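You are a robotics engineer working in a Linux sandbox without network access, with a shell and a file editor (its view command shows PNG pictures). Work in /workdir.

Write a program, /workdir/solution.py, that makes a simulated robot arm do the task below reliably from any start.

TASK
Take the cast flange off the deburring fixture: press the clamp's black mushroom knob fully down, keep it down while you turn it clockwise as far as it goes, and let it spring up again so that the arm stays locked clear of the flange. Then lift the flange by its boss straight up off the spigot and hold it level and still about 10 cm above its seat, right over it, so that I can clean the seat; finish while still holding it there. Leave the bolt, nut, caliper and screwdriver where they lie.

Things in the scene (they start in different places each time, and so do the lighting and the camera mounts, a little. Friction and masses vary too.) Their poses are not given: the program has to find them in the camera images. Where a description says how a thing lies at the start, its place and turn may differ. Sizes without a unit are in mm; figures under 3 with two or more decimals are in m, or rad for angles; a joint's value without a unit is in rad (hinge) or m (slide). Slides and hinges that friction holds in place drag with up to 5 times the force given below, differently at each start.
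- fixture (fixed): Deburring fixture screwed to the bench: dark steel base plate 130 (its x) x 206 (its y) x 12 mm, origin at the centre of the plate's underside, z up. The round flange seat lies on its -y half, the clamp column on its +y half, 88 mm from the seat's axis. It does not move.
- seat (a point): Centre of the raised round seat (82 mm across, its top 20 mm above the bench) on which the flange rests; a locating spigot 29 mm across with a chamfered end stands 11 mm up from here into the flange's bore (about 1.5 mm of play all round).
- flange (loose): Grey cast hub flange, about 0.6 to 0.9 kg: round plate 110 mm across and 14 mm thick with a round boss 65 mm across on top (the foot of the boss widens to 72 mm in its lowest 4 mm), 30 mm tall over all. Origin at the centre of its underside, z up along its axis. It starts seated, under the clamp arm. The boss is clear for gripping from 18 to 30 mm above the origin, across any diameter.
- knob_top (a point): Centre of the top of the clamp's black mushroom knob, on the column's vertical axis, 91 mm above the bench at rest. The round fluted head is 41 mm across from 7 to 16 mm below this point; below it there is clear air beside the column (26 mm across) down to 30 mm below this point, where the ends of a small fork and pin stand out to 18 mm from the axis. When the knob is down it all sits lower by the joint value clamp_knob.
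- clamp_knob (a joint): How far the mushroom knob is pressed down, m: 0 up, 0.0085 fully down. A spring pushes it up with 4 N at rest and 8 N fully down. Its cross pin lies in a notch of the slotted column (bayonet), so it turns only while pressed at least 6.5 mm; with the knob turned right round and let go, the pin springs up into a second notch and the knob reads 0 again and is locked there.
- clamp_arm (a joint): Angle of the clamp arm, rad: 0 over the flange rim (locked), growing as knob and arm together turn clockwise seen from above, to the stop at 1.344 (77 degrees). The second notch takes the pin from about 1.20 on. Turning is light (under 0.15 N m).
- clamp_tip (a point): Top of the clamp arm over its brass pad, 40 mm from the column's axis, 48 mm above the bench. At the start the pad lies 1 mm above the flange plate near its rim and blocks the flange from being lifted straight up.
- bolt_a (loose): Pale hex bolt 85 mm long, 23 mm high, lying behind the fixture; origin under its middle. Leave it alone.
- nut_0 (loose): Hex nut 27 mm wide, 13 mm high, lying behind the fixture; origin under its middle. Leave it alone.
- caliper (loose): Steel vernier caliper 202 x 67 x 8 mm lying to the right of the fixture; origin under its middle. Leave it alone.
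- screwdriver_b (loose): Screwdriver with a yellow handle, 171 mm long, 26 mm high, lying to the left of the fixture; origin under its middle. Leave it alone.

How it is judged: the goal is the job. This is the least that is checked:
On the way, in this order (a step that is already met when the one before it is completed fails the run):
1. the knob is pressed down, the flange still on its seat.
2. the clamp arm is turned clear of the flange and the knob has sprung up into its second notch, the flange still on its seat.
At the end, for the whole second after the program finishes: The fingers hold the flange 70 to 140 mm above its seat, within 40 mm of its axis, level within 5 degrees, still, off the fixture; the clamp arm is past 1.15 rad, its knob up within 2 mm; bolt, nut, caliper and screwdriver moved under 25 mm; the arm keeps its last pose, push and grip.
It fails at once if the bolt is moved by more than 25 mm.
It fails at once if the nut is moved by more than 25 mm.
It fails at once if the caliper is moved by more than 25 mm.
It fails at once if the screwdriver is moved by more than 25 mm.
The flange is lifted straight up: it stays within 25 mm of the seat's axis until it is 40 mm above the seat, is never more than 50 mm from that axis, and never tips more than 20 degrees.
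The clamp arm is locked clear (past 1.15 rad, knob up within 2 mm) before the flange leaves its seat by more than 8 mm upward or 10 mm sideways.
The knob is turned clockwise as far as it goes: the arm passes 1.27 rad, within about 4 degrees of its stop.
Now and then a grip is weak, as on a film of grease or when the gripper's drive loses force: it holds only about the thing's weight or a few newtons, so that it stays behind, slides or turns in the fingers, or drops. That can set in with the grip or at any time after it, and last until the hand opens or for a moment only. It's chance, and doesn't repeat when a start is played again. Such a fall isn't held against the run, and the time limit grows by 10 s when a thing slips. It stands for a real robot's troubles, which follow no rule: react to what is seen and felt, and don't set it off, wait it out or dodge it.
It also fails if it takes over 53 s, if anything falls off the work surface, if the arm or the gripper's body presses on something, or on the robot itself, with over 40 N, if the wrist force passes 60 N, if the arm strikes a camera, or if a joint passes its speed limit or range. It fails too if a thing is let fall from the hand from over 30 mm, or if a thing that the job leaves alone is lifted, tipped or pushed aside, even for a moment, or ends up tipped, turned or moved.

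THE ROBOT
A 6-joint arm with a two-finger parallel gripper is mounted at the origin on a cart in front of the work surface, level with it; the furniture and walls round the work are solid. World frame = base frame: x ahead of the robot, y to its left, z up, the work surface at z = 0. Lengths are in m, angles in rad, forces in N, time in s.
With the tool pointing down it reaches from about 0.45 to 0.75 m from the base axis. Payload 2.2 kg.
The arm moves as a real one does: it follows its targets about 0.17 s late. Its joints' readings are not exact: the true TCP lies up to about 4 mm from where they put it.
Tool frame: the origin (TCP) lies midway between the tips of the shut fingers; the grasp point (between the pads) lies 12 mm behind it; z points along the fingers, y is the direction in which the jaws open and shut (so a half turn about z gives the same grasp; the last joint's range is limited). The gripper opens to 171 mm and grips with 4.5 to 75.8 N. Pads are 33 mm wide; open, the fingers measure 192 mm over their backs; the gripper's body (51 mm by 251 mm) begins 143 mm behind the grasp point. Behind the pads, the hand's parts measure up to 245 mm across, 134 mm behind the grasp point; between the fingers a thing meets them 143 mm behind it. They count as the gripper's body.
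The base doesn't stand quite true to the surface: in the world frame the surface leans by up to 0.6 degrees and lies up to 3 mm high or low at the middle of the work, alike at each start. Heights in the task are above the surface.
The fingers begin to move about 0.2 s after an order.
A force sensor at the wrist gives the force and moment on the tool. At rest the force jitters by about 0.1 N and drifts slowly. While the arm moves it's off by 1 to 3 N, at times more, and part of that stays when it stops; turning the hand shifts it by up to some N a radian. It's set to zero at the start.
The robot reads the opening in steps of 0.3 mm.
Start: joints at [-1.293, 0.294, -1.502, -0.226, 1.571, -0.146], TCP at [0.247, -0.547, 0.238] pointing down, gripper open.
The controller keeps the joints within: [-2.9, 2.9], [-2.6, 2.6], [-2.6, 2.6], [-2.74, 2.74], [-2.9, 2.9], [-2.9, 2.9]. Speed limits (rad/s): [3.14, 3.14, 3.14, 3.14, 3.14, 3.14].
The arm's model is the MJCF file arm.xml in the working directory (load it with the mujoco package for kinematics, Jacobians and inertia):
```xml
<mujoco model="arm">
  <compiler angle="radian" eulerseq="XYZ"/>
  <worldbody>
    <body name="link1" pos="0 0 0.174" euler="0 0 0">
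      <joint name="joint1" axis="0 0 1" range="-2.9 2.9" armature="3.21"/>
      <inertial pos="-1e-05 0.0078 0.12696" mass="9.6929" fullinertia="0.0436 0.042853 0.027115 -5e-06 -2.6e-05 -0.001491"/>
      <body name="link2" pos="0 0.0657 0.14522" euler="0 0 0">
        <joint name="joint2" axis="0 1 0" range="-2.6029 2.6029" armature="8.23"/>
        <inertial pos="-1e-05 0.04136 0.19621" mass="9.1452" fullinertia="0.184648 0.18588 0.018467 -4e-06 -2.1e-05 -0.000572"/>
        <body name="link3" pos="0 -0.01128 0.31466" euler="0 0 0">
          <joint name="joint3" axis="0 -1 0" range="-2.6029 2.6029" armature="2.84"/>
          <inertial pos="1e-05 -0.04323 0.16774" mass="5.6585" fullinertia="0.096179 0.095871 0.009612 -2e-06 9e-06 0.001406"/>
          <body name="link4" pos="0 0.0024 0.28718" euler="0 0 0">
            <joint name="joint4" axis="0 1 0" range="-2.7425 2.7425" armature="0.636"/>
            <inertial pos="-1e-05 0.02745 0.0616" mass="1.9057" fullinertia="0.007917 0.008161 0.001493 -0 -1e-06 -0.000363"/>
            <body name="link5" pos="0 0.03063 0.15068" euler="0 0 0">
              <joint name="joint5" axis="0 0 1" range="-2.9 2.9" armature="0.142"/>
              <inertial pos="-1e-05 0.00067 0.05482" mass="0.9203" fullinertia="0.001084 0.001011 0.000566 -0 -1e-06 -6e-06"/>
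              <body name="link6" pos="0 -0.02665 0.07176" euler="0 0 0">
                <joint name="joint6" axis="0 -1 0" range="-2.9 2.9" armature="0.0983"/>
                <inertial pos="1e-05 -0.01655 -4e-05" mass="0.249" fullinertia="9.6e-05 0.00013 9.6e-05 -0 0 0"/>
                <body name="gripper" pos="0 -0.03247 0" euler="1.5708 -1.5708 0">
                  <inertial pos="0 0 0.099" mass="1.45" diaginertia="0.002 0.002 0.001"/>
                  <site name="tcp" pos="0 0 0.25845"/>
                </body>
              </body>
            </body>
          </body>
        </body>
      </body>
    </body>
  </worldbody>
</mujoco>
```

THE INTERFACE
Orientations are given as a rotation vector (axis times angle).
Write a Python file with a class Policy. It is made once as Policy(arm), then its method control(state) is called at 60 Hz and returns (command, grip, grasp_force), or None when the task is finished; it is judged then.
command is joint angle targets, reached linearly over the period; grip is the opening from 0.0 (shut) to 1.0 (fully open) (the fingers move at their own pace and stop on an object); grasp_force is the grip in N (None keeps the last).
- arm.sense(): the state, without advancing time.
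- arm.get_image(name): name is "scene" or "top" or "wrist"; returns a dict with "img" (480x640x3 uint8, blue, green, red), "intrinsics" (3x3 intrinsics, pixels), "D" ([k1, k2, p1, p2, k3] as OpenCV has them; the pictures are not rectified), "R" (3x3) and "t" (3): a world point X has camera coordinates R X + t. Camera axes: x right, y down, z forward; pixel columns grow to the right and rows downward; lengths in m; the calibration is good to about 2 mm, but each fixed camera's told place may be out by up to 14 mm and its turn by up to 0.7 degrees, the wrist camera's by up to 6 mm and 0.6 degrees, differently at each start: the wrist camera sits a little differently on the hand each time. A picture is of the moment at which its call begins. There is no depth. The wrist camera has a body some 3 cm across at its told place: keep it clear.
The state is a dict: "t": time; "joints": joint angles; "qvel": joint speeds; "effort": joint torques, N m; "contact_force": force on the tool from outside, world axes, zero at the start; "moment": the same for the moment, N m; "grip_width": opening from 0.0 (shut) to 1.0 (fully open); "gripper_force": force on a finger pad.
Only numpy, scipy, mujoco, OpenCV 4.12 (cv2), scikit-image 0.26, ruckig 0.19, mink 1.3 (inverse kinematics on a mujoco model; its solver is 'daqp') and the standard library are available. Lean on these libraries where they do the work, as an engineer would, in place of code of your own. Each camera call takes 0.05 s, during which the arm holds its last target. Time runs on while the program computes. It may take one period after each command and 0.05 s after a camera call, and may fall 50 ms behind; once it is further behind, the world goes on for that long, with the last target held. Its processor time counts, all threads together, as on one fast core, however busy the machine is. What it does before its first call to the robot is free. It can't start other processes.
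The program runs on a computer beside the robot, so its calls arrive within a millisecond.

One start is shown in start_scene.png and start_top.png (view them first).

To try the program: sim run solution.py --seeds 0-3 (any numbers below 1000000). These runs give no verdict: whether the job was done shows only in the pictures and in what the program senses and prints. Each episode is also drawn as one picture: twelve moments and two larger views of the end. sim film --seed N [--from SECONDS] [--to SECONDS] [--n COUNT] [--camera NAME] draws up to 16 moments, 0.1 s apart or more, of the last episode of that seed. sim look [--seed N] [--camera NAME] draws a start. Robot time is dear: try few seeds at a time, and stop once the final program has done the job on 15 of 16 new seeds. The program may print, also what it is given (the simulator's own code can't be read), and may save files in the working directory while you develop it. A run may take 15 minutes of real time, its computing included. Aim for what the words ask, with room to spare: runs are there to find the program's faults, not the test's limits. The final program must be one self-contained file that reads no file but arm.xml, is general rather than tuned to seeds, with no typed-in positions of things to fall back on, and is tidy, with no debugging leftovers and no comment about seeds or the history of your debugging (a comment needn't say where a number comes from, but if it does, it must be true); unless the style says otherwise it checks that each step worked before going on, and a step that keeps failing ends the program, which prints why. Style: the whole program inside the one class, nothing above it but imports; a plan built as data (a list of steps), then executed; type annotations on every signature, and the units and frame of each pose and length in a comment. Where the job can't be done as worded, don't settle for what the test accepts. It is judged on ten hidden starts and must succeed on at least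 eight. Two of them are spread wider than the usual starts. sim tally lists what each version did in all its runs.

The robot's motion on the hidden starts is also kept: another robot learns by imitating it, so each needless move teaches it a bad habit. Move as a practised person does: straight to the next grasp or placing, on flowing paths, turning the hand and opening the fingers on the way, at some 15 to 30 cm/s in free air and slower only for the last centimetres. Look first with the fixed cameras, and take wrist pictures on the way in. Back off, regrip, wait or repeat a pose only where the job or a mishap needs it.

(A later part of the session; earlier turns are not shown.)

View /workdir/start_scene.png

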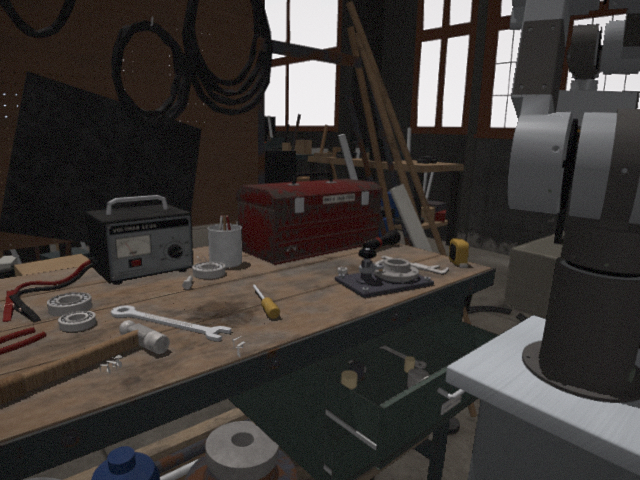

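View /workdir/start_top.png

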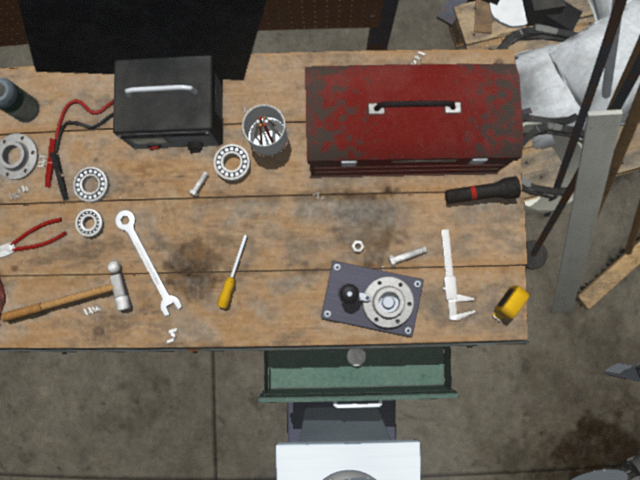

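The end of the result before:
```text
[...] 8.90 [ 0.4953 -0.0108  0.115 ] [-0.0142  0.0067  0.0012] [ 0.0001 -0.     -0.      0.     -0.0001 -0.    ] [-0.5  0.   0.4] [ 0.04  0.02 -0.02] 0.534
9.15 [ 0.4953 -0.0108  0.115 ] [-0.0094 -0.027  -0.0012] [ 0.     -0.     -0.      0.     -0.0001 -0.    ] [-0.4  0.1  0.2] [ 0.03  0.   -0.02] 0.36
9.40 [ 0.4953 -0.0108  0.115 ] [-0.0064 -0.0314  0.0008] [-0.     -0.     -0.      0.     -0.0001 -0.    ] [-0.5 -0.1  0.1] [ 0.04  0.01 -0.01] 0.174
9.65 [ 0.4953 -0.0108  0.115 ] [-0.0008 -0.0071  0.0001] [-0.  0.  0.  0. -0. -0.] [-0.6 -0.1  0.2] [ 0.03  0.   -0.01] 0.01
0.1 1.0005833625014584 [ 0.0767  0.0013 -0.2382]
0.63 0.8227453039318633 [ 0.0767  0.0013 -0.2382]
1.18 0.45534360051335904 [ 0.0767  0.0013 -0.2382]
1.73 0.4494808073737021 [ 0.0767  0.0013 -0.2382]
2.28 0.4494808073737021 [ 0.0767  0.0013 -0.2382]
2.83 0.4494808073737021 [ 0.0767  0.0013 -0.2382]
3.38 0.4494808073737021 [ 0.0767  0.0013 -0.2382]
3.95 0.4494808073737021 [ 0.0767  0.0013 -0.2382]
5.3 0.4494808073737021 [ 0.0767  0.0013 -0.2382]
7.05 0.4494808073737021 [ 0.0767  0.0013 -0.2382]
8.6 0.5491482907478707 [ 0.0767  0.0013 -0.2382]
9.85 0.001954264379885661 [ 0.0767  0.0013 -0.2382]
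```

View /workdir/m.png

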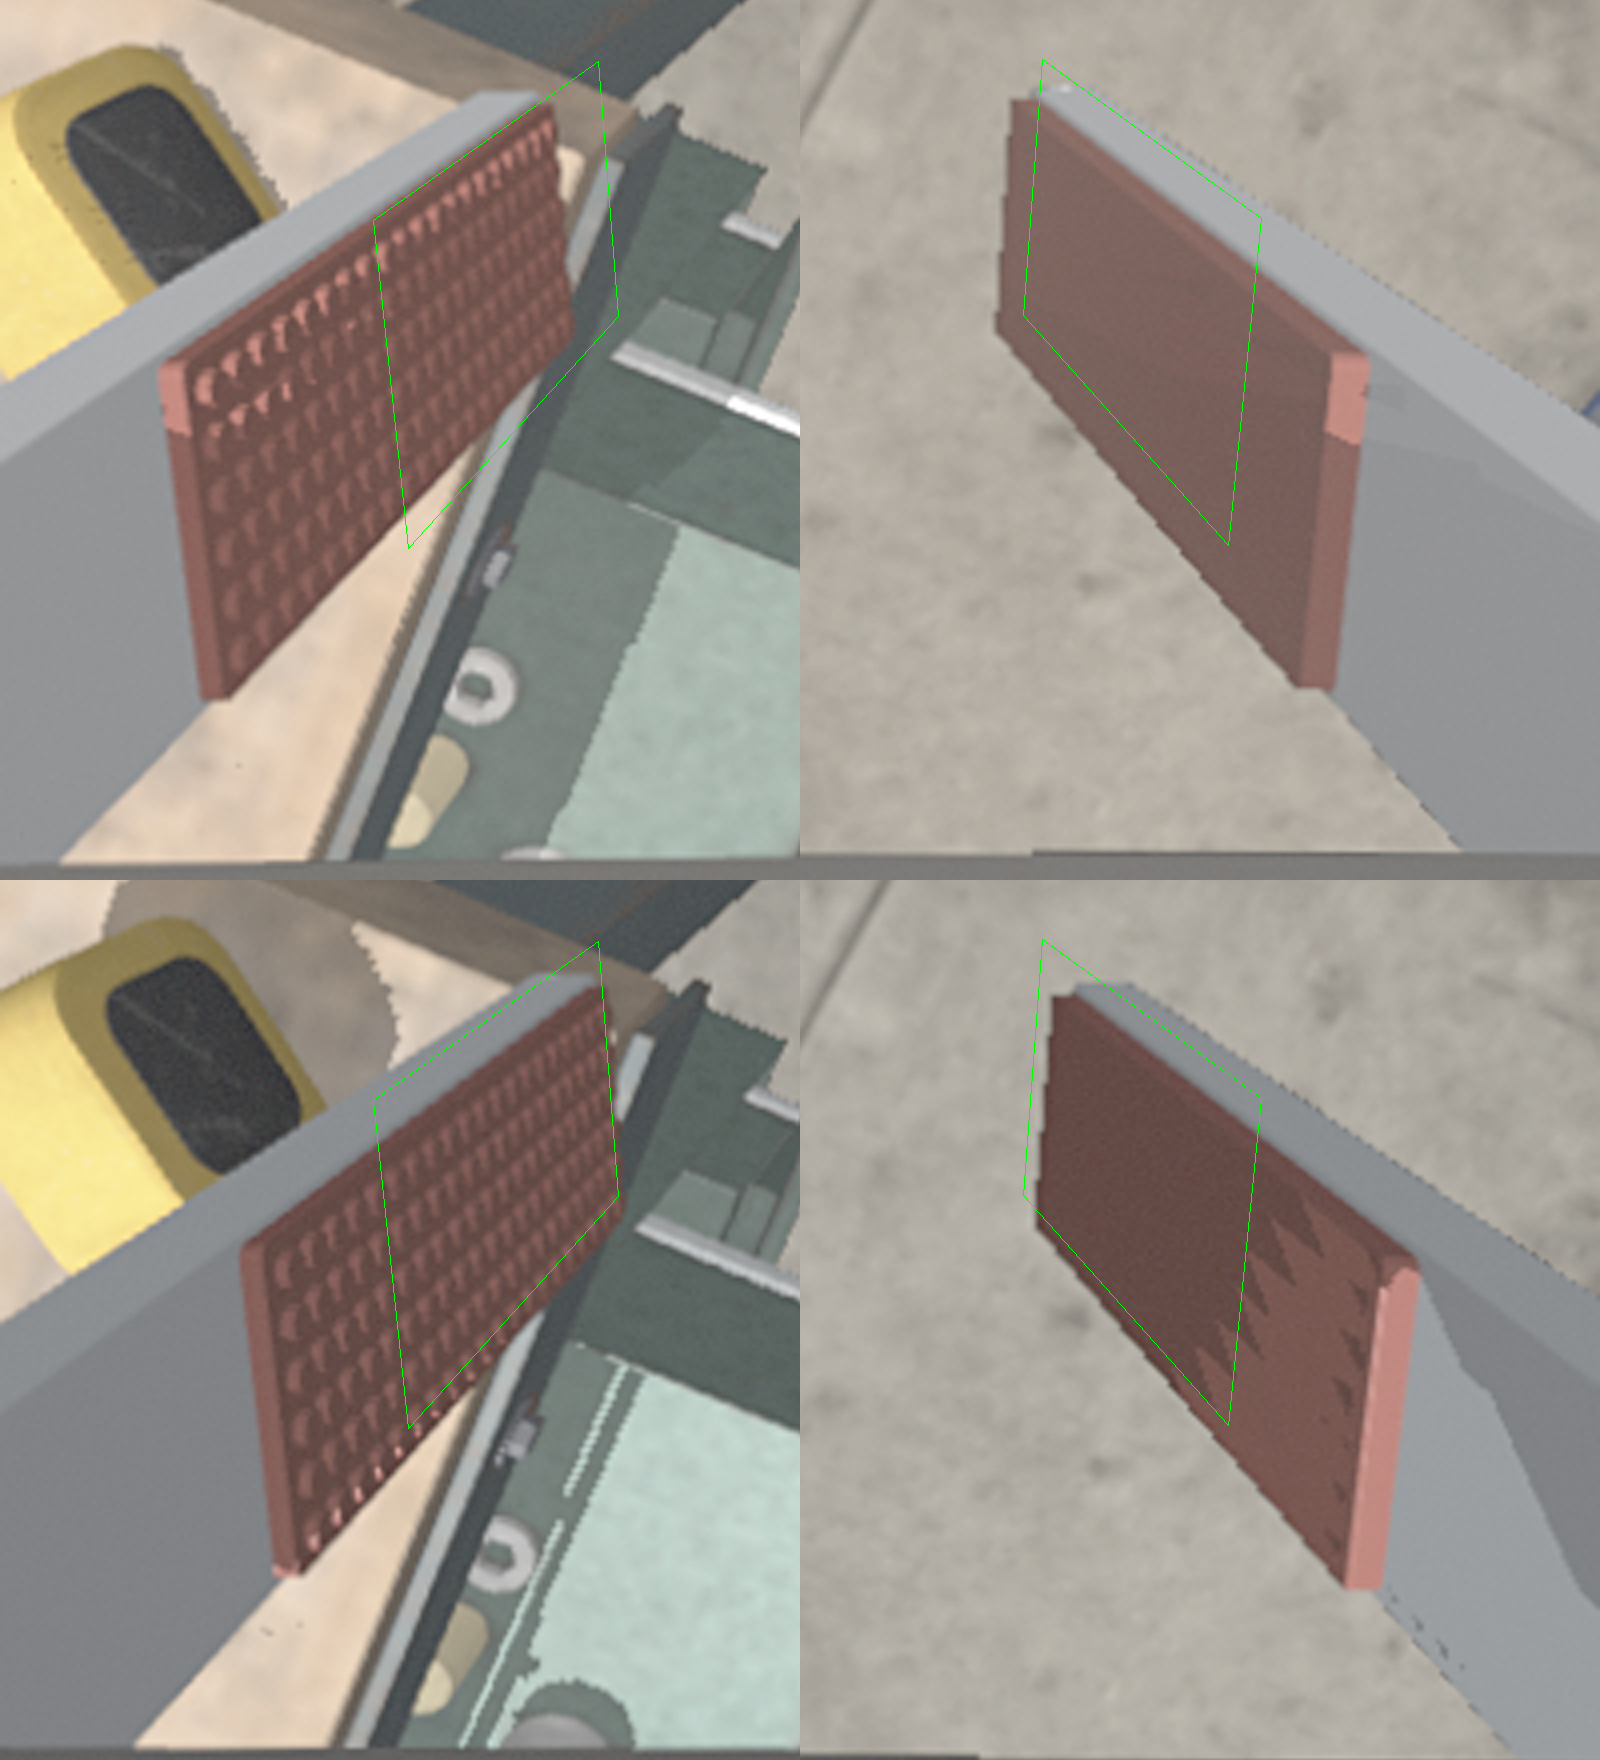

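```bash
cd /workdir; cat > t4.py <<'E'
import pickle,glob,cv2,numpy as np
fs=sorted(glob.glob('d/p1_*'))
a=[p for p in pickle.load(open(fs[0],'rb'))[1] if p['name']=='wrist']
b=[p for p in pickle.load(open(fs[1],'rb'))[1] if p['name']=='wrist']
z=lambda i,x,y:cv2.resize((255*(i['img'][y:y+240,x:x+300]/255.)**.7).astype('uint8'),None,fx=3.2,fy=3.2,interpolation=cv2.INTER_CUBIC)
cv2.imwrite('m.png',np.vstack([np.hstack([z(a[4],0,70),z(a[10],180,180)]),np.hstack([z(b[4],10,140),z(b[10],190,200)])]))
E
python t4.py
```

View /workdir/m.png

View /workdir/pics/film_4_2.png

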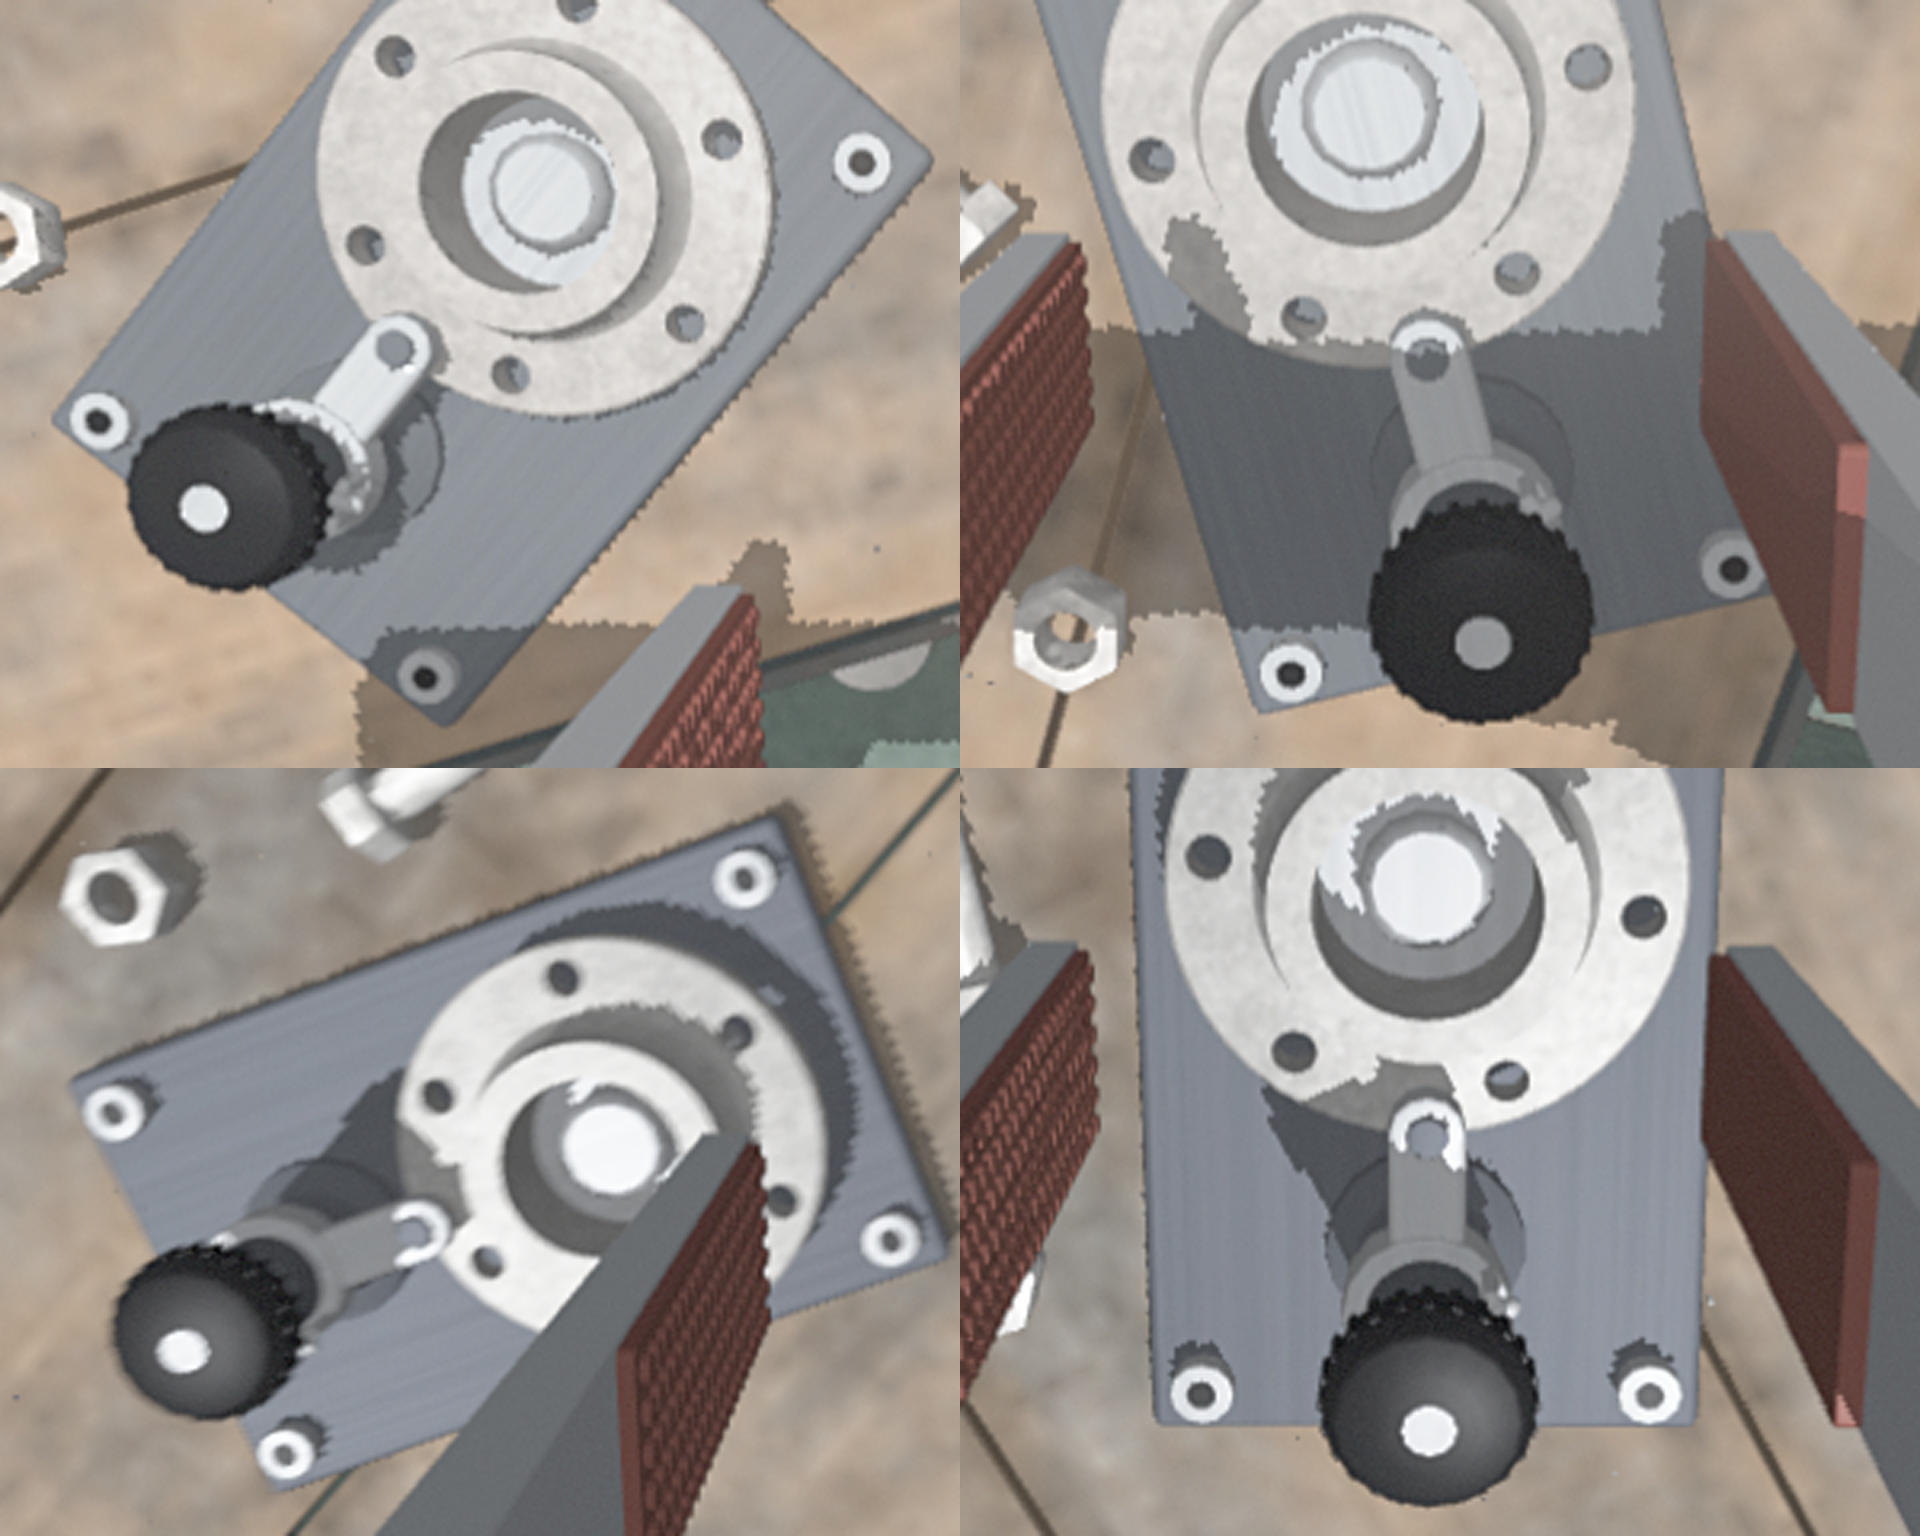

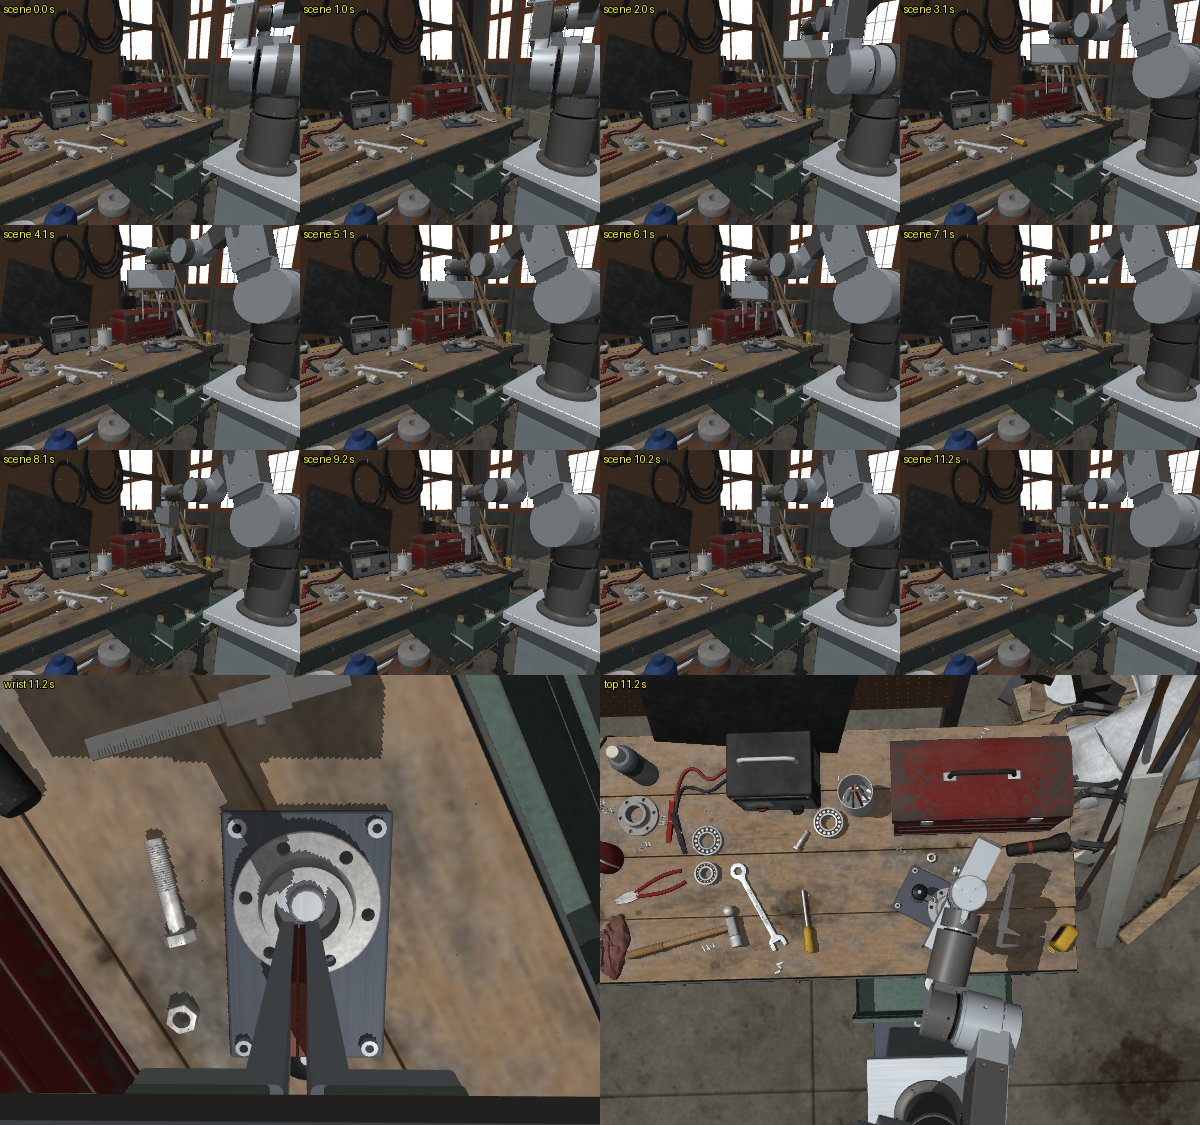

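```bash
cd /workdir; cat > ba.py <<'E'
import pickle,glob,cv2,numpy as np,mujoco,sys
from scipy.optimize import least_squares
from scipy.spatial.transform import Rotation as Rot
from scipy.ndimage import map_coordinates as mc
np.set_printoptions(precision=2,suppress=True,linewidth=160)
m=mujoco.MjModel.from_xml_path('arm.xml');d=mujoco.MjData(m)
def fk(q):
    d.qpos[:]=q;mujoco.mj_kinematics(m,d);return d.site_xpos[0].copy(),d.site_xmat[0].reshape(3,3).copy()
def proj(c,P,e):
    X=P@c['R'].T+c['t'];X=(X-e[:3])@Rot.from_rotvec(e[3:]).as_matrix()
    n=X[:,:2]/X[:,2:];n=n*(1+c['D'][0]*(n**2).sum(1,keepdims=True));K=c['intrinsics']
    return n*K[0,0]+K[:2,2]
def pads(c):
    b,g,r=cv2.split(cv2.GaussianBlur(c['img'],(3,3),.7).astype('f'))
    k=((r-2*g+b)>.1*(r+g+b)).astype('uint8');k=cv2.morphologyEx(k,cv2.MORPH_OPEN,np.ones((3,3)))
    k[:240]=0
    cs=sorted(cv2.findContours(k,0,1)[0],key=cv2.contourArea)[-2:]
    return sorted([x[:,0].astype(float) for x in cs],key=lambda x:x[:,0].mean()),k
fs=sorted(glob.glob('d/p1_*'))
W=[[p for p in pickle.load(open(f,'rb'))[1] if p['name']=='wrist'] for f in fs]
# hand-picked approximate pixels: screws (far-left knob side...), cap
obs=[{7:[(276,198),(486,88),(539,210),(336,308),(354,261)],8:[(271,213),(516,87),(575,227),(340,339),(360,289)],9:[(284,277),(207,9),None,(430,240),(348,232)],10:[(283,390),(210,150),(363,110),(421,357),(343,380)]},
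     {7:[(278,179),(503,126),(523,255),(306,301),(336,256)],8:[(268,188),(532,128),(553,275),(303,328),(339,281)],9:[(267,282),(258,9),(424,9),None,(342,261)],10:[(265,396),(257,151),(413,151),(405,396),(336,407)]}]
def refine(c,uv,cap):
    g=np.log(cv2.cvtColor(c['img'],6).astype('f')+8);uv=np.array(uv,float)
    a=np.linspace(0,2*np.pi,24,endpoint=False);n=np.c_[np.cos(a),np.sin(a)]
    for it in range(4):
        r=np.arange(5,13,.25) if cap else np.arange(1,7,.25)
        p=uv+n[:,None]*r[:,None];v=mc(g,[p[...,1],p[...,0]],order=1);dv=(v[:,4:]-v[:,:-4])*(-1 if cap else 1)
        e=uv+n*r[dv.argmax(1)+2][:,None]
        s=least_squares(lambda x:np.hypot(*(e-x[:2]).T)-x[2],[*uv,5],loss='cauchy',f_scale=.5).x;uv=s[:2]
    return s
O=[]
for s in range(2):
    for k,l in obs[s].items():
        for j,uv in enumerate(l):
            if uv: O.append((s,k,j,refine(W[s][k],uv,j==4)))
ang=np.linspace(0,2*np.pi,16,endpoint=False);Dn=np.c_[np.cos(ang),np.sin(ang)]
PD=[(s,k,pads(W[s][k])[0]) for s in range(2) for k in (0,3 if s else 8,10 if s==0 else 0)]
cv2.imwrite('m.png',np.hstack([pads(W[s][k])[1]*255 for s,k,_ in PD[:4]]))
def res(x):
    sx,sy,sz,ky,xn,xf,L,th,gap=x[:9];r=[]
    pts=np.array([[sx,sy,sz],[sx,-sy,sz],[-sx,-sy,sz],[-sx,sy,sz],[0,ky,.091]])
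    for s,k,j,o in O:
        e=x[9+s*12:15+s*12];f=x[15+s*12:21+s*12]
        P=Rot.from_rotvec([f[4],f[5],0]).apply(Rot.from_rotvec([0,0,f[3]]).apply(pts[j]))+f[:3]
        r+=list((proj(W[s][k],P[None],e)[0]-o[:2])/.3)
    for s,k,cs in PD:
        c=W[s][k];p,R=fk(c['st']['joints']);h=c['st']['grip_width']*.171/2+gap;e=x[9+s*12:15+s*12]
        for sg,cn in zip((-1,1),cs):
            P=np.array([[a,sg*(h+b),z] for a in(xn,xf) for b in (0,th) for z in (0,-L)])@R.T+p
            r+=list(((proj(c,P,e)@Dn.T).max(0)-(cn@Dn.T).max(0)-.5)/1.)
    for s in range(2): r+=list(x[9+s*12:15+s*12]/[.004,.004,.004,.006,.006,.006])+list(x[19+s*12:21+s*12]/.01)
    r.append(gap/.0003)
    return np.array(r)
x0=np.r_[.052,.09,.019,.052,.015,-.015,.09,.003,0, np.zeros(6),.49,.02,0,.5,0,0,np.zeros(6),.57,-.03,0,-.5,0,0]
o=least_squares(res,x0,x_scale=.001,loss='soft_l1');x=o.x
sd=np.sqrt(np.diag(np.linalg.inv(o.jac.T@o.jac)))
print(x[:9]*1e3,sd[:9]*1e3);print(x[9:].reshape(4,6)*1e3);print(sd[9:].reshape(4,6)*1e3)
r=res(x);print(r[:2*len(O)].reshape(-1,2).T*.3);print(r[2*len(O):2*len(O)+32*len(PD)].reshape(-1,16))
print([round(o[3][2],1) for o in O])
for f in fs:
  log,_=pickle.load(open(f,'rb'))
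  for st,p,c in log[::30]:
    R=fk(st['joints'])[1];print(round(np.arctan2(R[1,0],R[0,0]),2),st['contact_force'],st['moment'])
E
python ba.py
```

```text
[ 52.03  90.11  17.93  54.06  15.   -14.41  79.41  -2.4    2.69] [0.09 0.14 0.51 0.27 0.3  0.35 0.48 0.15 0.16]
[[   3.23   -3.52    3.8     2.5     3.65   -3.37]
 [ 489.79    3.68   -6.5   538.01    3.38    1.95]
 [  -1.19   -5.09    1.66    0.51   -0.96   -9.33]
 [ 558.08  -35.24   -6.67 -493.97    3.74    0.79]]
[[0.22 0.54 0.63 1.57 0.77 1.18]
 [0.13 0.15 0.85 1.33 2.5  2.16]
 [0.23 0.53 0.58 1.45 0.86 0.92]
 [0.11 0.18 0.81 1.34 2.7  2.35]]
[[ 0.23  0.11  0.08  0.31  0.47 -0.08 -0.12 -0.14 -0.13 -0.08 -0.05 -0.4  -0.33 -0.29  0.24  0.28  0.03 -0.02  0.11  0.1   0.45  0.17  0.12  0.46 -0.64 -0.3
  -0.3  -0.63 -0.49 -0.85 -0.6  -0.59 -0.51  0.46  0.74  0.43  0.19  0.62]
 [ 0.49  0.39  0.28  0.33  0.43 -0.14 -0.18 -0.24 -0.18 -0.2  -0.39 -0.28 -0.14 -0.04  0.02  0.46  0.53  0.09  0.17  0.05  0.06  0.16  0.21  0.26 -0.23 -0.09
  -0.17  0.1  -0.15  0.16 -0.32 -0.15  0.22 -0.08 -0.17  0.11 -0.11 -0.29]]
[[-0.92 -0.93  0.04 -0.16 -1.38 -0.74 -0.05  0.02  0.13  0.06 -0.09  0.16 -0.63 -0.26  0.09 -0.19]
 [ 0.38  0.73  1.54  1.89  1.87  2.04  0.86 16.6  15.36 12.49 11.99  9.59  5.65  1.92 -1.82 -0.74]
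 [-0.89 -0.13  0.8  -0.03 -0.9  -0.55 -0.18  0.13  0.17 -0.61  0.36 -0.19 -0.78 -0.2   0.35  0.45]
 [ 0.71  0.2   0.75  1.1   0.21  0.15  0.01 -0.76 -0.1  14.72 19.22 19.04 15.89 11.37  5.05 -0.24]
 [-0.21  0.11  1.34  0.3  -0.84 -0.37  0.07 -0.1  -0.59 -0.93  0.22  0.29  0.24  0.84  1.24  0.68]
 [-0.2   0.38  0.92  1.24  1.3   1.09  0.66 -0.31 -0.36 10.76 14.45 13.73 10.85  7.37  2.7  -0.72]
 [-1.23 -0.19 -0.03 -0.15 -1.04 -0.69 -0.29 -0.47  0.26  0.28  0.19  0.09 -0.55 -0.47 -0.35 -0.26]
 [-0.12 -0.6   0.16  0.27  0.26 -0.31 -0.81  0.2  -0.16 -1.02 -0.89 -0.71 -1.5  -1.26 -1.1  -0.08]
 [-0.34 -0.29  1.14  0.42 -0.44 -0.2   0.03  0.18 -0.01 -0.67 -0.14 -0.2  -0.3   0.27  0.76  1.06]
 [ 0.49 -0.17  0.18 -0.12 -0.47 -0.91 -1.2  -1.55 -0.22 -0.72 -0.73 -0.71 -0.65 -0.63 -0.56 -0.24]
 [-1.23 -0.19 -0.03 -0.15 -1.04 -0.69 -0.29 -0.47  0.26  0.28  0.19  0.09 -0.55 -0.47 -0.35 -0.26]
 [-0.12 -0.6   0.16  0.27  0.26 -0.31 -0.81  0.2  -0.16 -1.02 -0.89 -0.71 -1.5  -1.26 -1.1  -0.08]]
[np.float64(3.9), np.float64(4.3), np.float64(3.9), np.float64(3.6), np.float64(7.6), np.float64(4.6), np.float64(5.2), np.float64(4.6), np.float64(4.1), np.float64(9.0), np.float64(4.4), np.float64(5.2), np.float64(4.5), np.float64(9.3), np.float64(4.0), np.float64(4.9), np.float64(4.9), np.float64(4.1), np.float64(8.6), np.float64(3.9), np.float64(4.0), np.float64(3.5), np.float64(3.5), np.float64(7.7), np.float64(4.6), np.float64(4.8), np.float64(4.3), np.float64(4.2), np.float64(8.9), np.float64(4.3), np.float64(5.3), np.float64(5.2), np.float64(9.1), np.float64(4.2), np.float64(4.7), np.float64(4.7), np.float64(4.0), np.float64(8.3)]
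-1.15 [0. 0. 0.] [0.01 0.   0.  ]
-1.12 [ 0.15  0.03 -0.94] [0.01 0.03 0.01]
-0.95 [0.83 1.2  0.2 ] [0.07 0.   0.01]
-0.63 [1.09 4.85 2.06] [ 0.17 -0.08  0.05]
-0.26 [3.29 6.22 1.7 ] [ 0.22 -0.12  0.08]
-0.01 [1.79 6.77 0.08] [ 0.18 -0.05  0.1 ]
0.06 [1.68 6.13 0.35] [0.09 0.   0.09]
0.06 [ 1.96  5.63 -0.13] [0.07 0.   0.1 ]
0.06 [2.05 6.23 1.41] [ 0.07 -0.    0.09]
0.06 [1.7  5.16 0.51] [ 0.07 -0.01  0.1 ]
0.06 [2.15 5.57 0.5 ] [ 0.07 -0.    0.1 ]
-0.49 [2.54 1.99 1.21] [ 0.06 -0.01  0.06]
-1.24 [-0.25  0.68  0.58] [ 0.04  0.01 -0.01]
-1.29 [-0.27 -0.28  0.05] [ 0.03  0.01 -0.01]
-1.29 [-0.63  0.56 -0.01] [ 0.1   0.01 -0.01]
-1.29 [-0.86 -0.59  0.56] [-0.05 -0.02 -0.01]
-1.29 [-0.74  0.23  0.03] [ 0.04  0.01 -0.01]
-1.29 [-0.36  0.07  0.23] [ 0.03  0.   -0.02]
-1.29 [-0.56 -0.07  0.17] [ 0.03  0.   -0.01]
-1.15 [0. 0. 0.] [-0.  0.  0.]
-1.14 [0.68 0.15 0.22] [ 0.01  0.02 -0.  ]
-1.08 [-0.   -0.34 -0.9 ] [ 0.05 -0.01  0.  ]
-0.96 [ 0.71  1.42 -0.39] [ 0.13 -0.08 -0.  ]
-0.84 [1.49 2.72 0.26] [ 0.15 -0.1  -0.01]
-0.75 [-0.14  2.49 -0.45] [ 0.12 -0.07 -0.  ]
-0.72 [ 0.14  0.79 -0.01] [ 0.06  0.   -0.  ]
-0.72 [0.33 0.55 0.45] [ 0.03  0.01 -0.01]
-0.72 [-0.9   1.87  1.48] [ 0.04  0.02 -0.02]
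-0.72 [ 0.23  0.76 -0.31] [ 0.03  0.   -0.01]
-0.73 [0.04 0.55 0.11] [ 0.03  0.01 -0.  ]
-1.28 [-1.49  0.18  1.51] [0.04 0.01 0.01]
-2.02 [-0.46 -1.07 -0.13] [ 0.04 -0.    0.01]
-2.07 [-1.15 -1.32  0.1 ] [ 0.05 -0.01  0.02]
-2.07 [-0.42 -0.8   0.88] [ 0.1  -0.03  0.02]
-2.07 [-0.97 -1.8   1.33] [-0.01  0.02  0.02]
-2.07 [-1.1  -1.15 -0.05] [ 0.04 -0.01  0.02]
-2.07 [-0.97 -1.21 -0.13] [ 0.05 -0.01  0.02]
-2.07 [-1.22 -1.13 -0.1 ] [ 0.05 -0.01  0.02]
```

```bash
cd /workdir; for s in 3 4 5 6 7 8 9 10 11 12 13 14; do sim look --seed $s --camera wrist; done | awk '{print $2}' > wl.txt; cat > t5.py <<'E'
import cv2,numpy as np
fs=['pics/look_7.png']+open('wl.txt').read().split()
o=[]
for f in fs[:12]:
    im=cv2.imread(f)
    b,g,r=cv2.split(cv2.GaussianBlur(im,(3,3),.7).astype('f'))
    k=np.clip((r-2*g+b)/(r+g+b)*1000,0,255).astype('uint8')
    k=cv2.applyColorMap(k,cv2.COLORMAP_JET)
    cr=lambda a:np.hstack([a[230:430,20:170],a[230:430,470:620]])
    o.append(np.hstack([cr(im),cr(k)]))
cv2.imwrite('m.png',np.vstack([np.hstack(o[i:i+3]) for i in (0,3,6,9)]))
E
python t5.py
```

View /workdir/m.png

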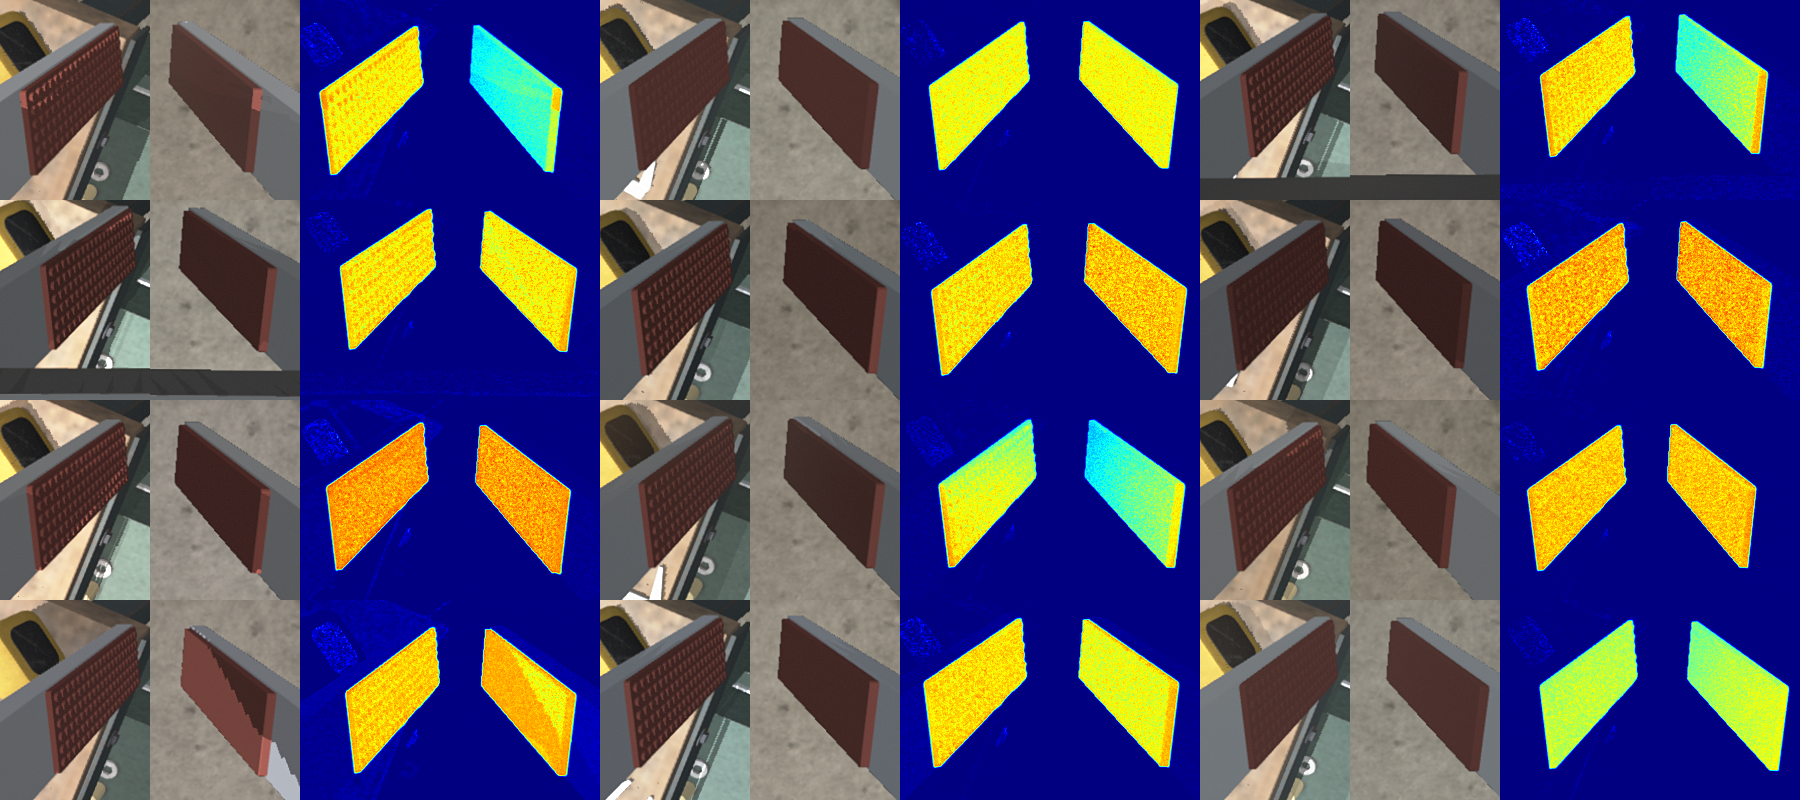

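```bash
cd /workdir; sed -i 's/>\.1\*(r+g+b)/>.05*(r+g+b)/; s/    r.append(gap\/.0003)/    r+=[gap\/.001,(xn+xf)\/.0001]/; s/,(0,3 if s else 8,10 if s==0 else 0)/XX/; s/for k in (0,3 if s else 8,10 if s==0 else 0)/for k in (0,8,10)/; s/x0=np.r_\[.052,.09,.019,.052,.015,-.015,.09,.003,0, np.zeros(6),.49,.02,0/x0=np.r_[.052,.09,.018,.054,.015,-.015,.08,.0025,0, np.zeros(6),.49,.004,0/' ba.py; python ba.py | head -28
```

```text
[ 51.95  90.02  18.04  54.03  14.94 -14.92  80.73   2.77   0.47] [0.09 0.14 0.54 0.27 0.11 0.11 0.45 0.15 0.14]
[[   3.41   -3.15    1.67    1.75    3.73    0.02]
 [ 489.52    3.54   -3.8   534.82    2.89    3.06]
 [  -0.7    -4.75   -0.01    0.49   -1.98   -8.58]
 [ 558.05  -35.29   -4.8  -494.76    3.81    0.51]]
[[0.23 0.34 0.53 1.39 0.86 0.97]
 [0.15 0.14 0.63 1.24 2.52 2.38]
 [0.24 0.32 0.53 1.26 0.85 1.07]
 [0.11 0.17 0.64 1.41 2.61 2.35]]
[[ 0.1   0.03  0.02  0.2   0.35 -0.17 -0.11 -0.1  -0.19 -0.13 -0.27 -0.78 -0.51 -0.61  0.43  0.39  0.21  0.18  0.3   0.17  0.48  0.21  0.19  0.42 -0.62 -0.31
  -0.3  -0.62 -0.62 -1.02 -0.82 -0.92 -0.88  0.42  0.66  0.23  0.06  0.42]
 [ 0.44  0.28  0.15  0.29  0.33 -0.11 -0.26 -0.31 -0.12 -0.21 -0.58 -0.73 -0.34 -0.14 -0.02  0.34  0.37  0.09  0.29  0.12  0.12  0.15  0.17  0.28 -0.14 -0.01
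  -0.16  0.08 -0.1   0.08 -0.31 -0.19  0.13 -0.07 -0.08  0.19 -0.07 -0.28]]
[[  -0.73   -0.31    0.6     0.     -0.6    -0.37   -0.17   -0.01   -0.38   -0.04    0.23    0.24   -0.03    0.29    0.5     0.39]
 [  -0.58   -0.24    0.26    0.65    0.86    0.54    0.08    0.53    0.63   -0.16    0.16   -0.16   -0.53   -0.62   -1.23   -0.56]
 [  -1.57   -0.6     0.44   -0.07   -0.6     0.06    0.64    0.5     0.42    0.17    0.76    0.52    0.14    0.32    0.37    0.29]
 [   0.52    0.55    0.38    0.08   -0.31   -0.3    -0.31   -1.06   -0.7    -0.09    0.18    0.34    0.38    0.17   -0.15    0.09]
 [  -0.73   -0.19    1.15    0.39   -0.45   -0.12    0.15    0.32   -0.47   -0.3     0.46    0.35    0.11    0.82    1.34    0.87]
 [  -0.53    0.03    0.39    0.08   -0.32    0.08    0.38   -0.85   -0.81   -0.97   -0.91   -0.78   -0.61   -0.15    0.26   -0.33]
 [  -0.69   -0.31    0.26    0.09   -1.18   -0.61   -0.01    0.52    1.06    1.44    0.82    0.43    0.12   -0.06   -0.26   -0.5 ]
 [   0.19   -0.49    0.1     0.06   -0.07   -0.3    -0.45    0.61    0.04   -0.43   -0.06   -0.3    -0.57   -0.98   -0.61   -0.19]
 [  -1.52   -0.51    0.33   -0.12   -0.64    0.      0.61    1.05    1.23    1.08    1.09    0.87    0.44    0.85    1.1     0.79]
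 [   0.02    0.06    0.36    0.37    0.25   -0.04   -0.31   -0.76   -0.65   -0.74   -0.39   -0.6    -0.8    -0.73   -0.58   -0.17]
 [ 124.48   96.37   83.11   37.57  -13.77  -81.09 -136.09 -170.99 -175.04 -193.25 -171.04 -101.96  -17.43   62.24  132.4   152.88]
 [  -0.2     0.02    0.44    0.56    0.51    0.27   -0.     -0.16    0.33   -0.29   -0.11    0.02    0.07   -0.13   -0.34   -0.47]]
[np.float64(3.9), np.float64(4.3), np.float64(3.9), np.float64(3.6), np.float64(7.6), np.float64(4.6), np.float64(5.2), np.float64(4.6), np.float64(4.1), np.float64(9.0), np.float64(4.4), np.float64(5.2), np.float64(4.5), np.float64(9.3), np.float64(4.0), np.float64(4.9), np.float64(4.9), np.float64(4.1), np.float64(8.6), np.float64(3.9), np.float64(4.0), np.float64(3.5), np.float64(3.5), np.float64(7.7), np.float64(4.6), np.float64(4.8), np.float64(4.3), np.float64(4.2), np.float64(8.9), np.float64(4.3), np.float64(5.3), np.float64(5.2), np.float64(9.1), np.float64(4.2), np.float64(4.7), np.float64(4.7), np.float64(4.0), np.float64(8.3)]
-1.15 [0. 0. 0.] [0.01 0.   0.  ]
-1.12 [ 0.15  0.03 -0.94] [0.01 0.03 0.01]
```

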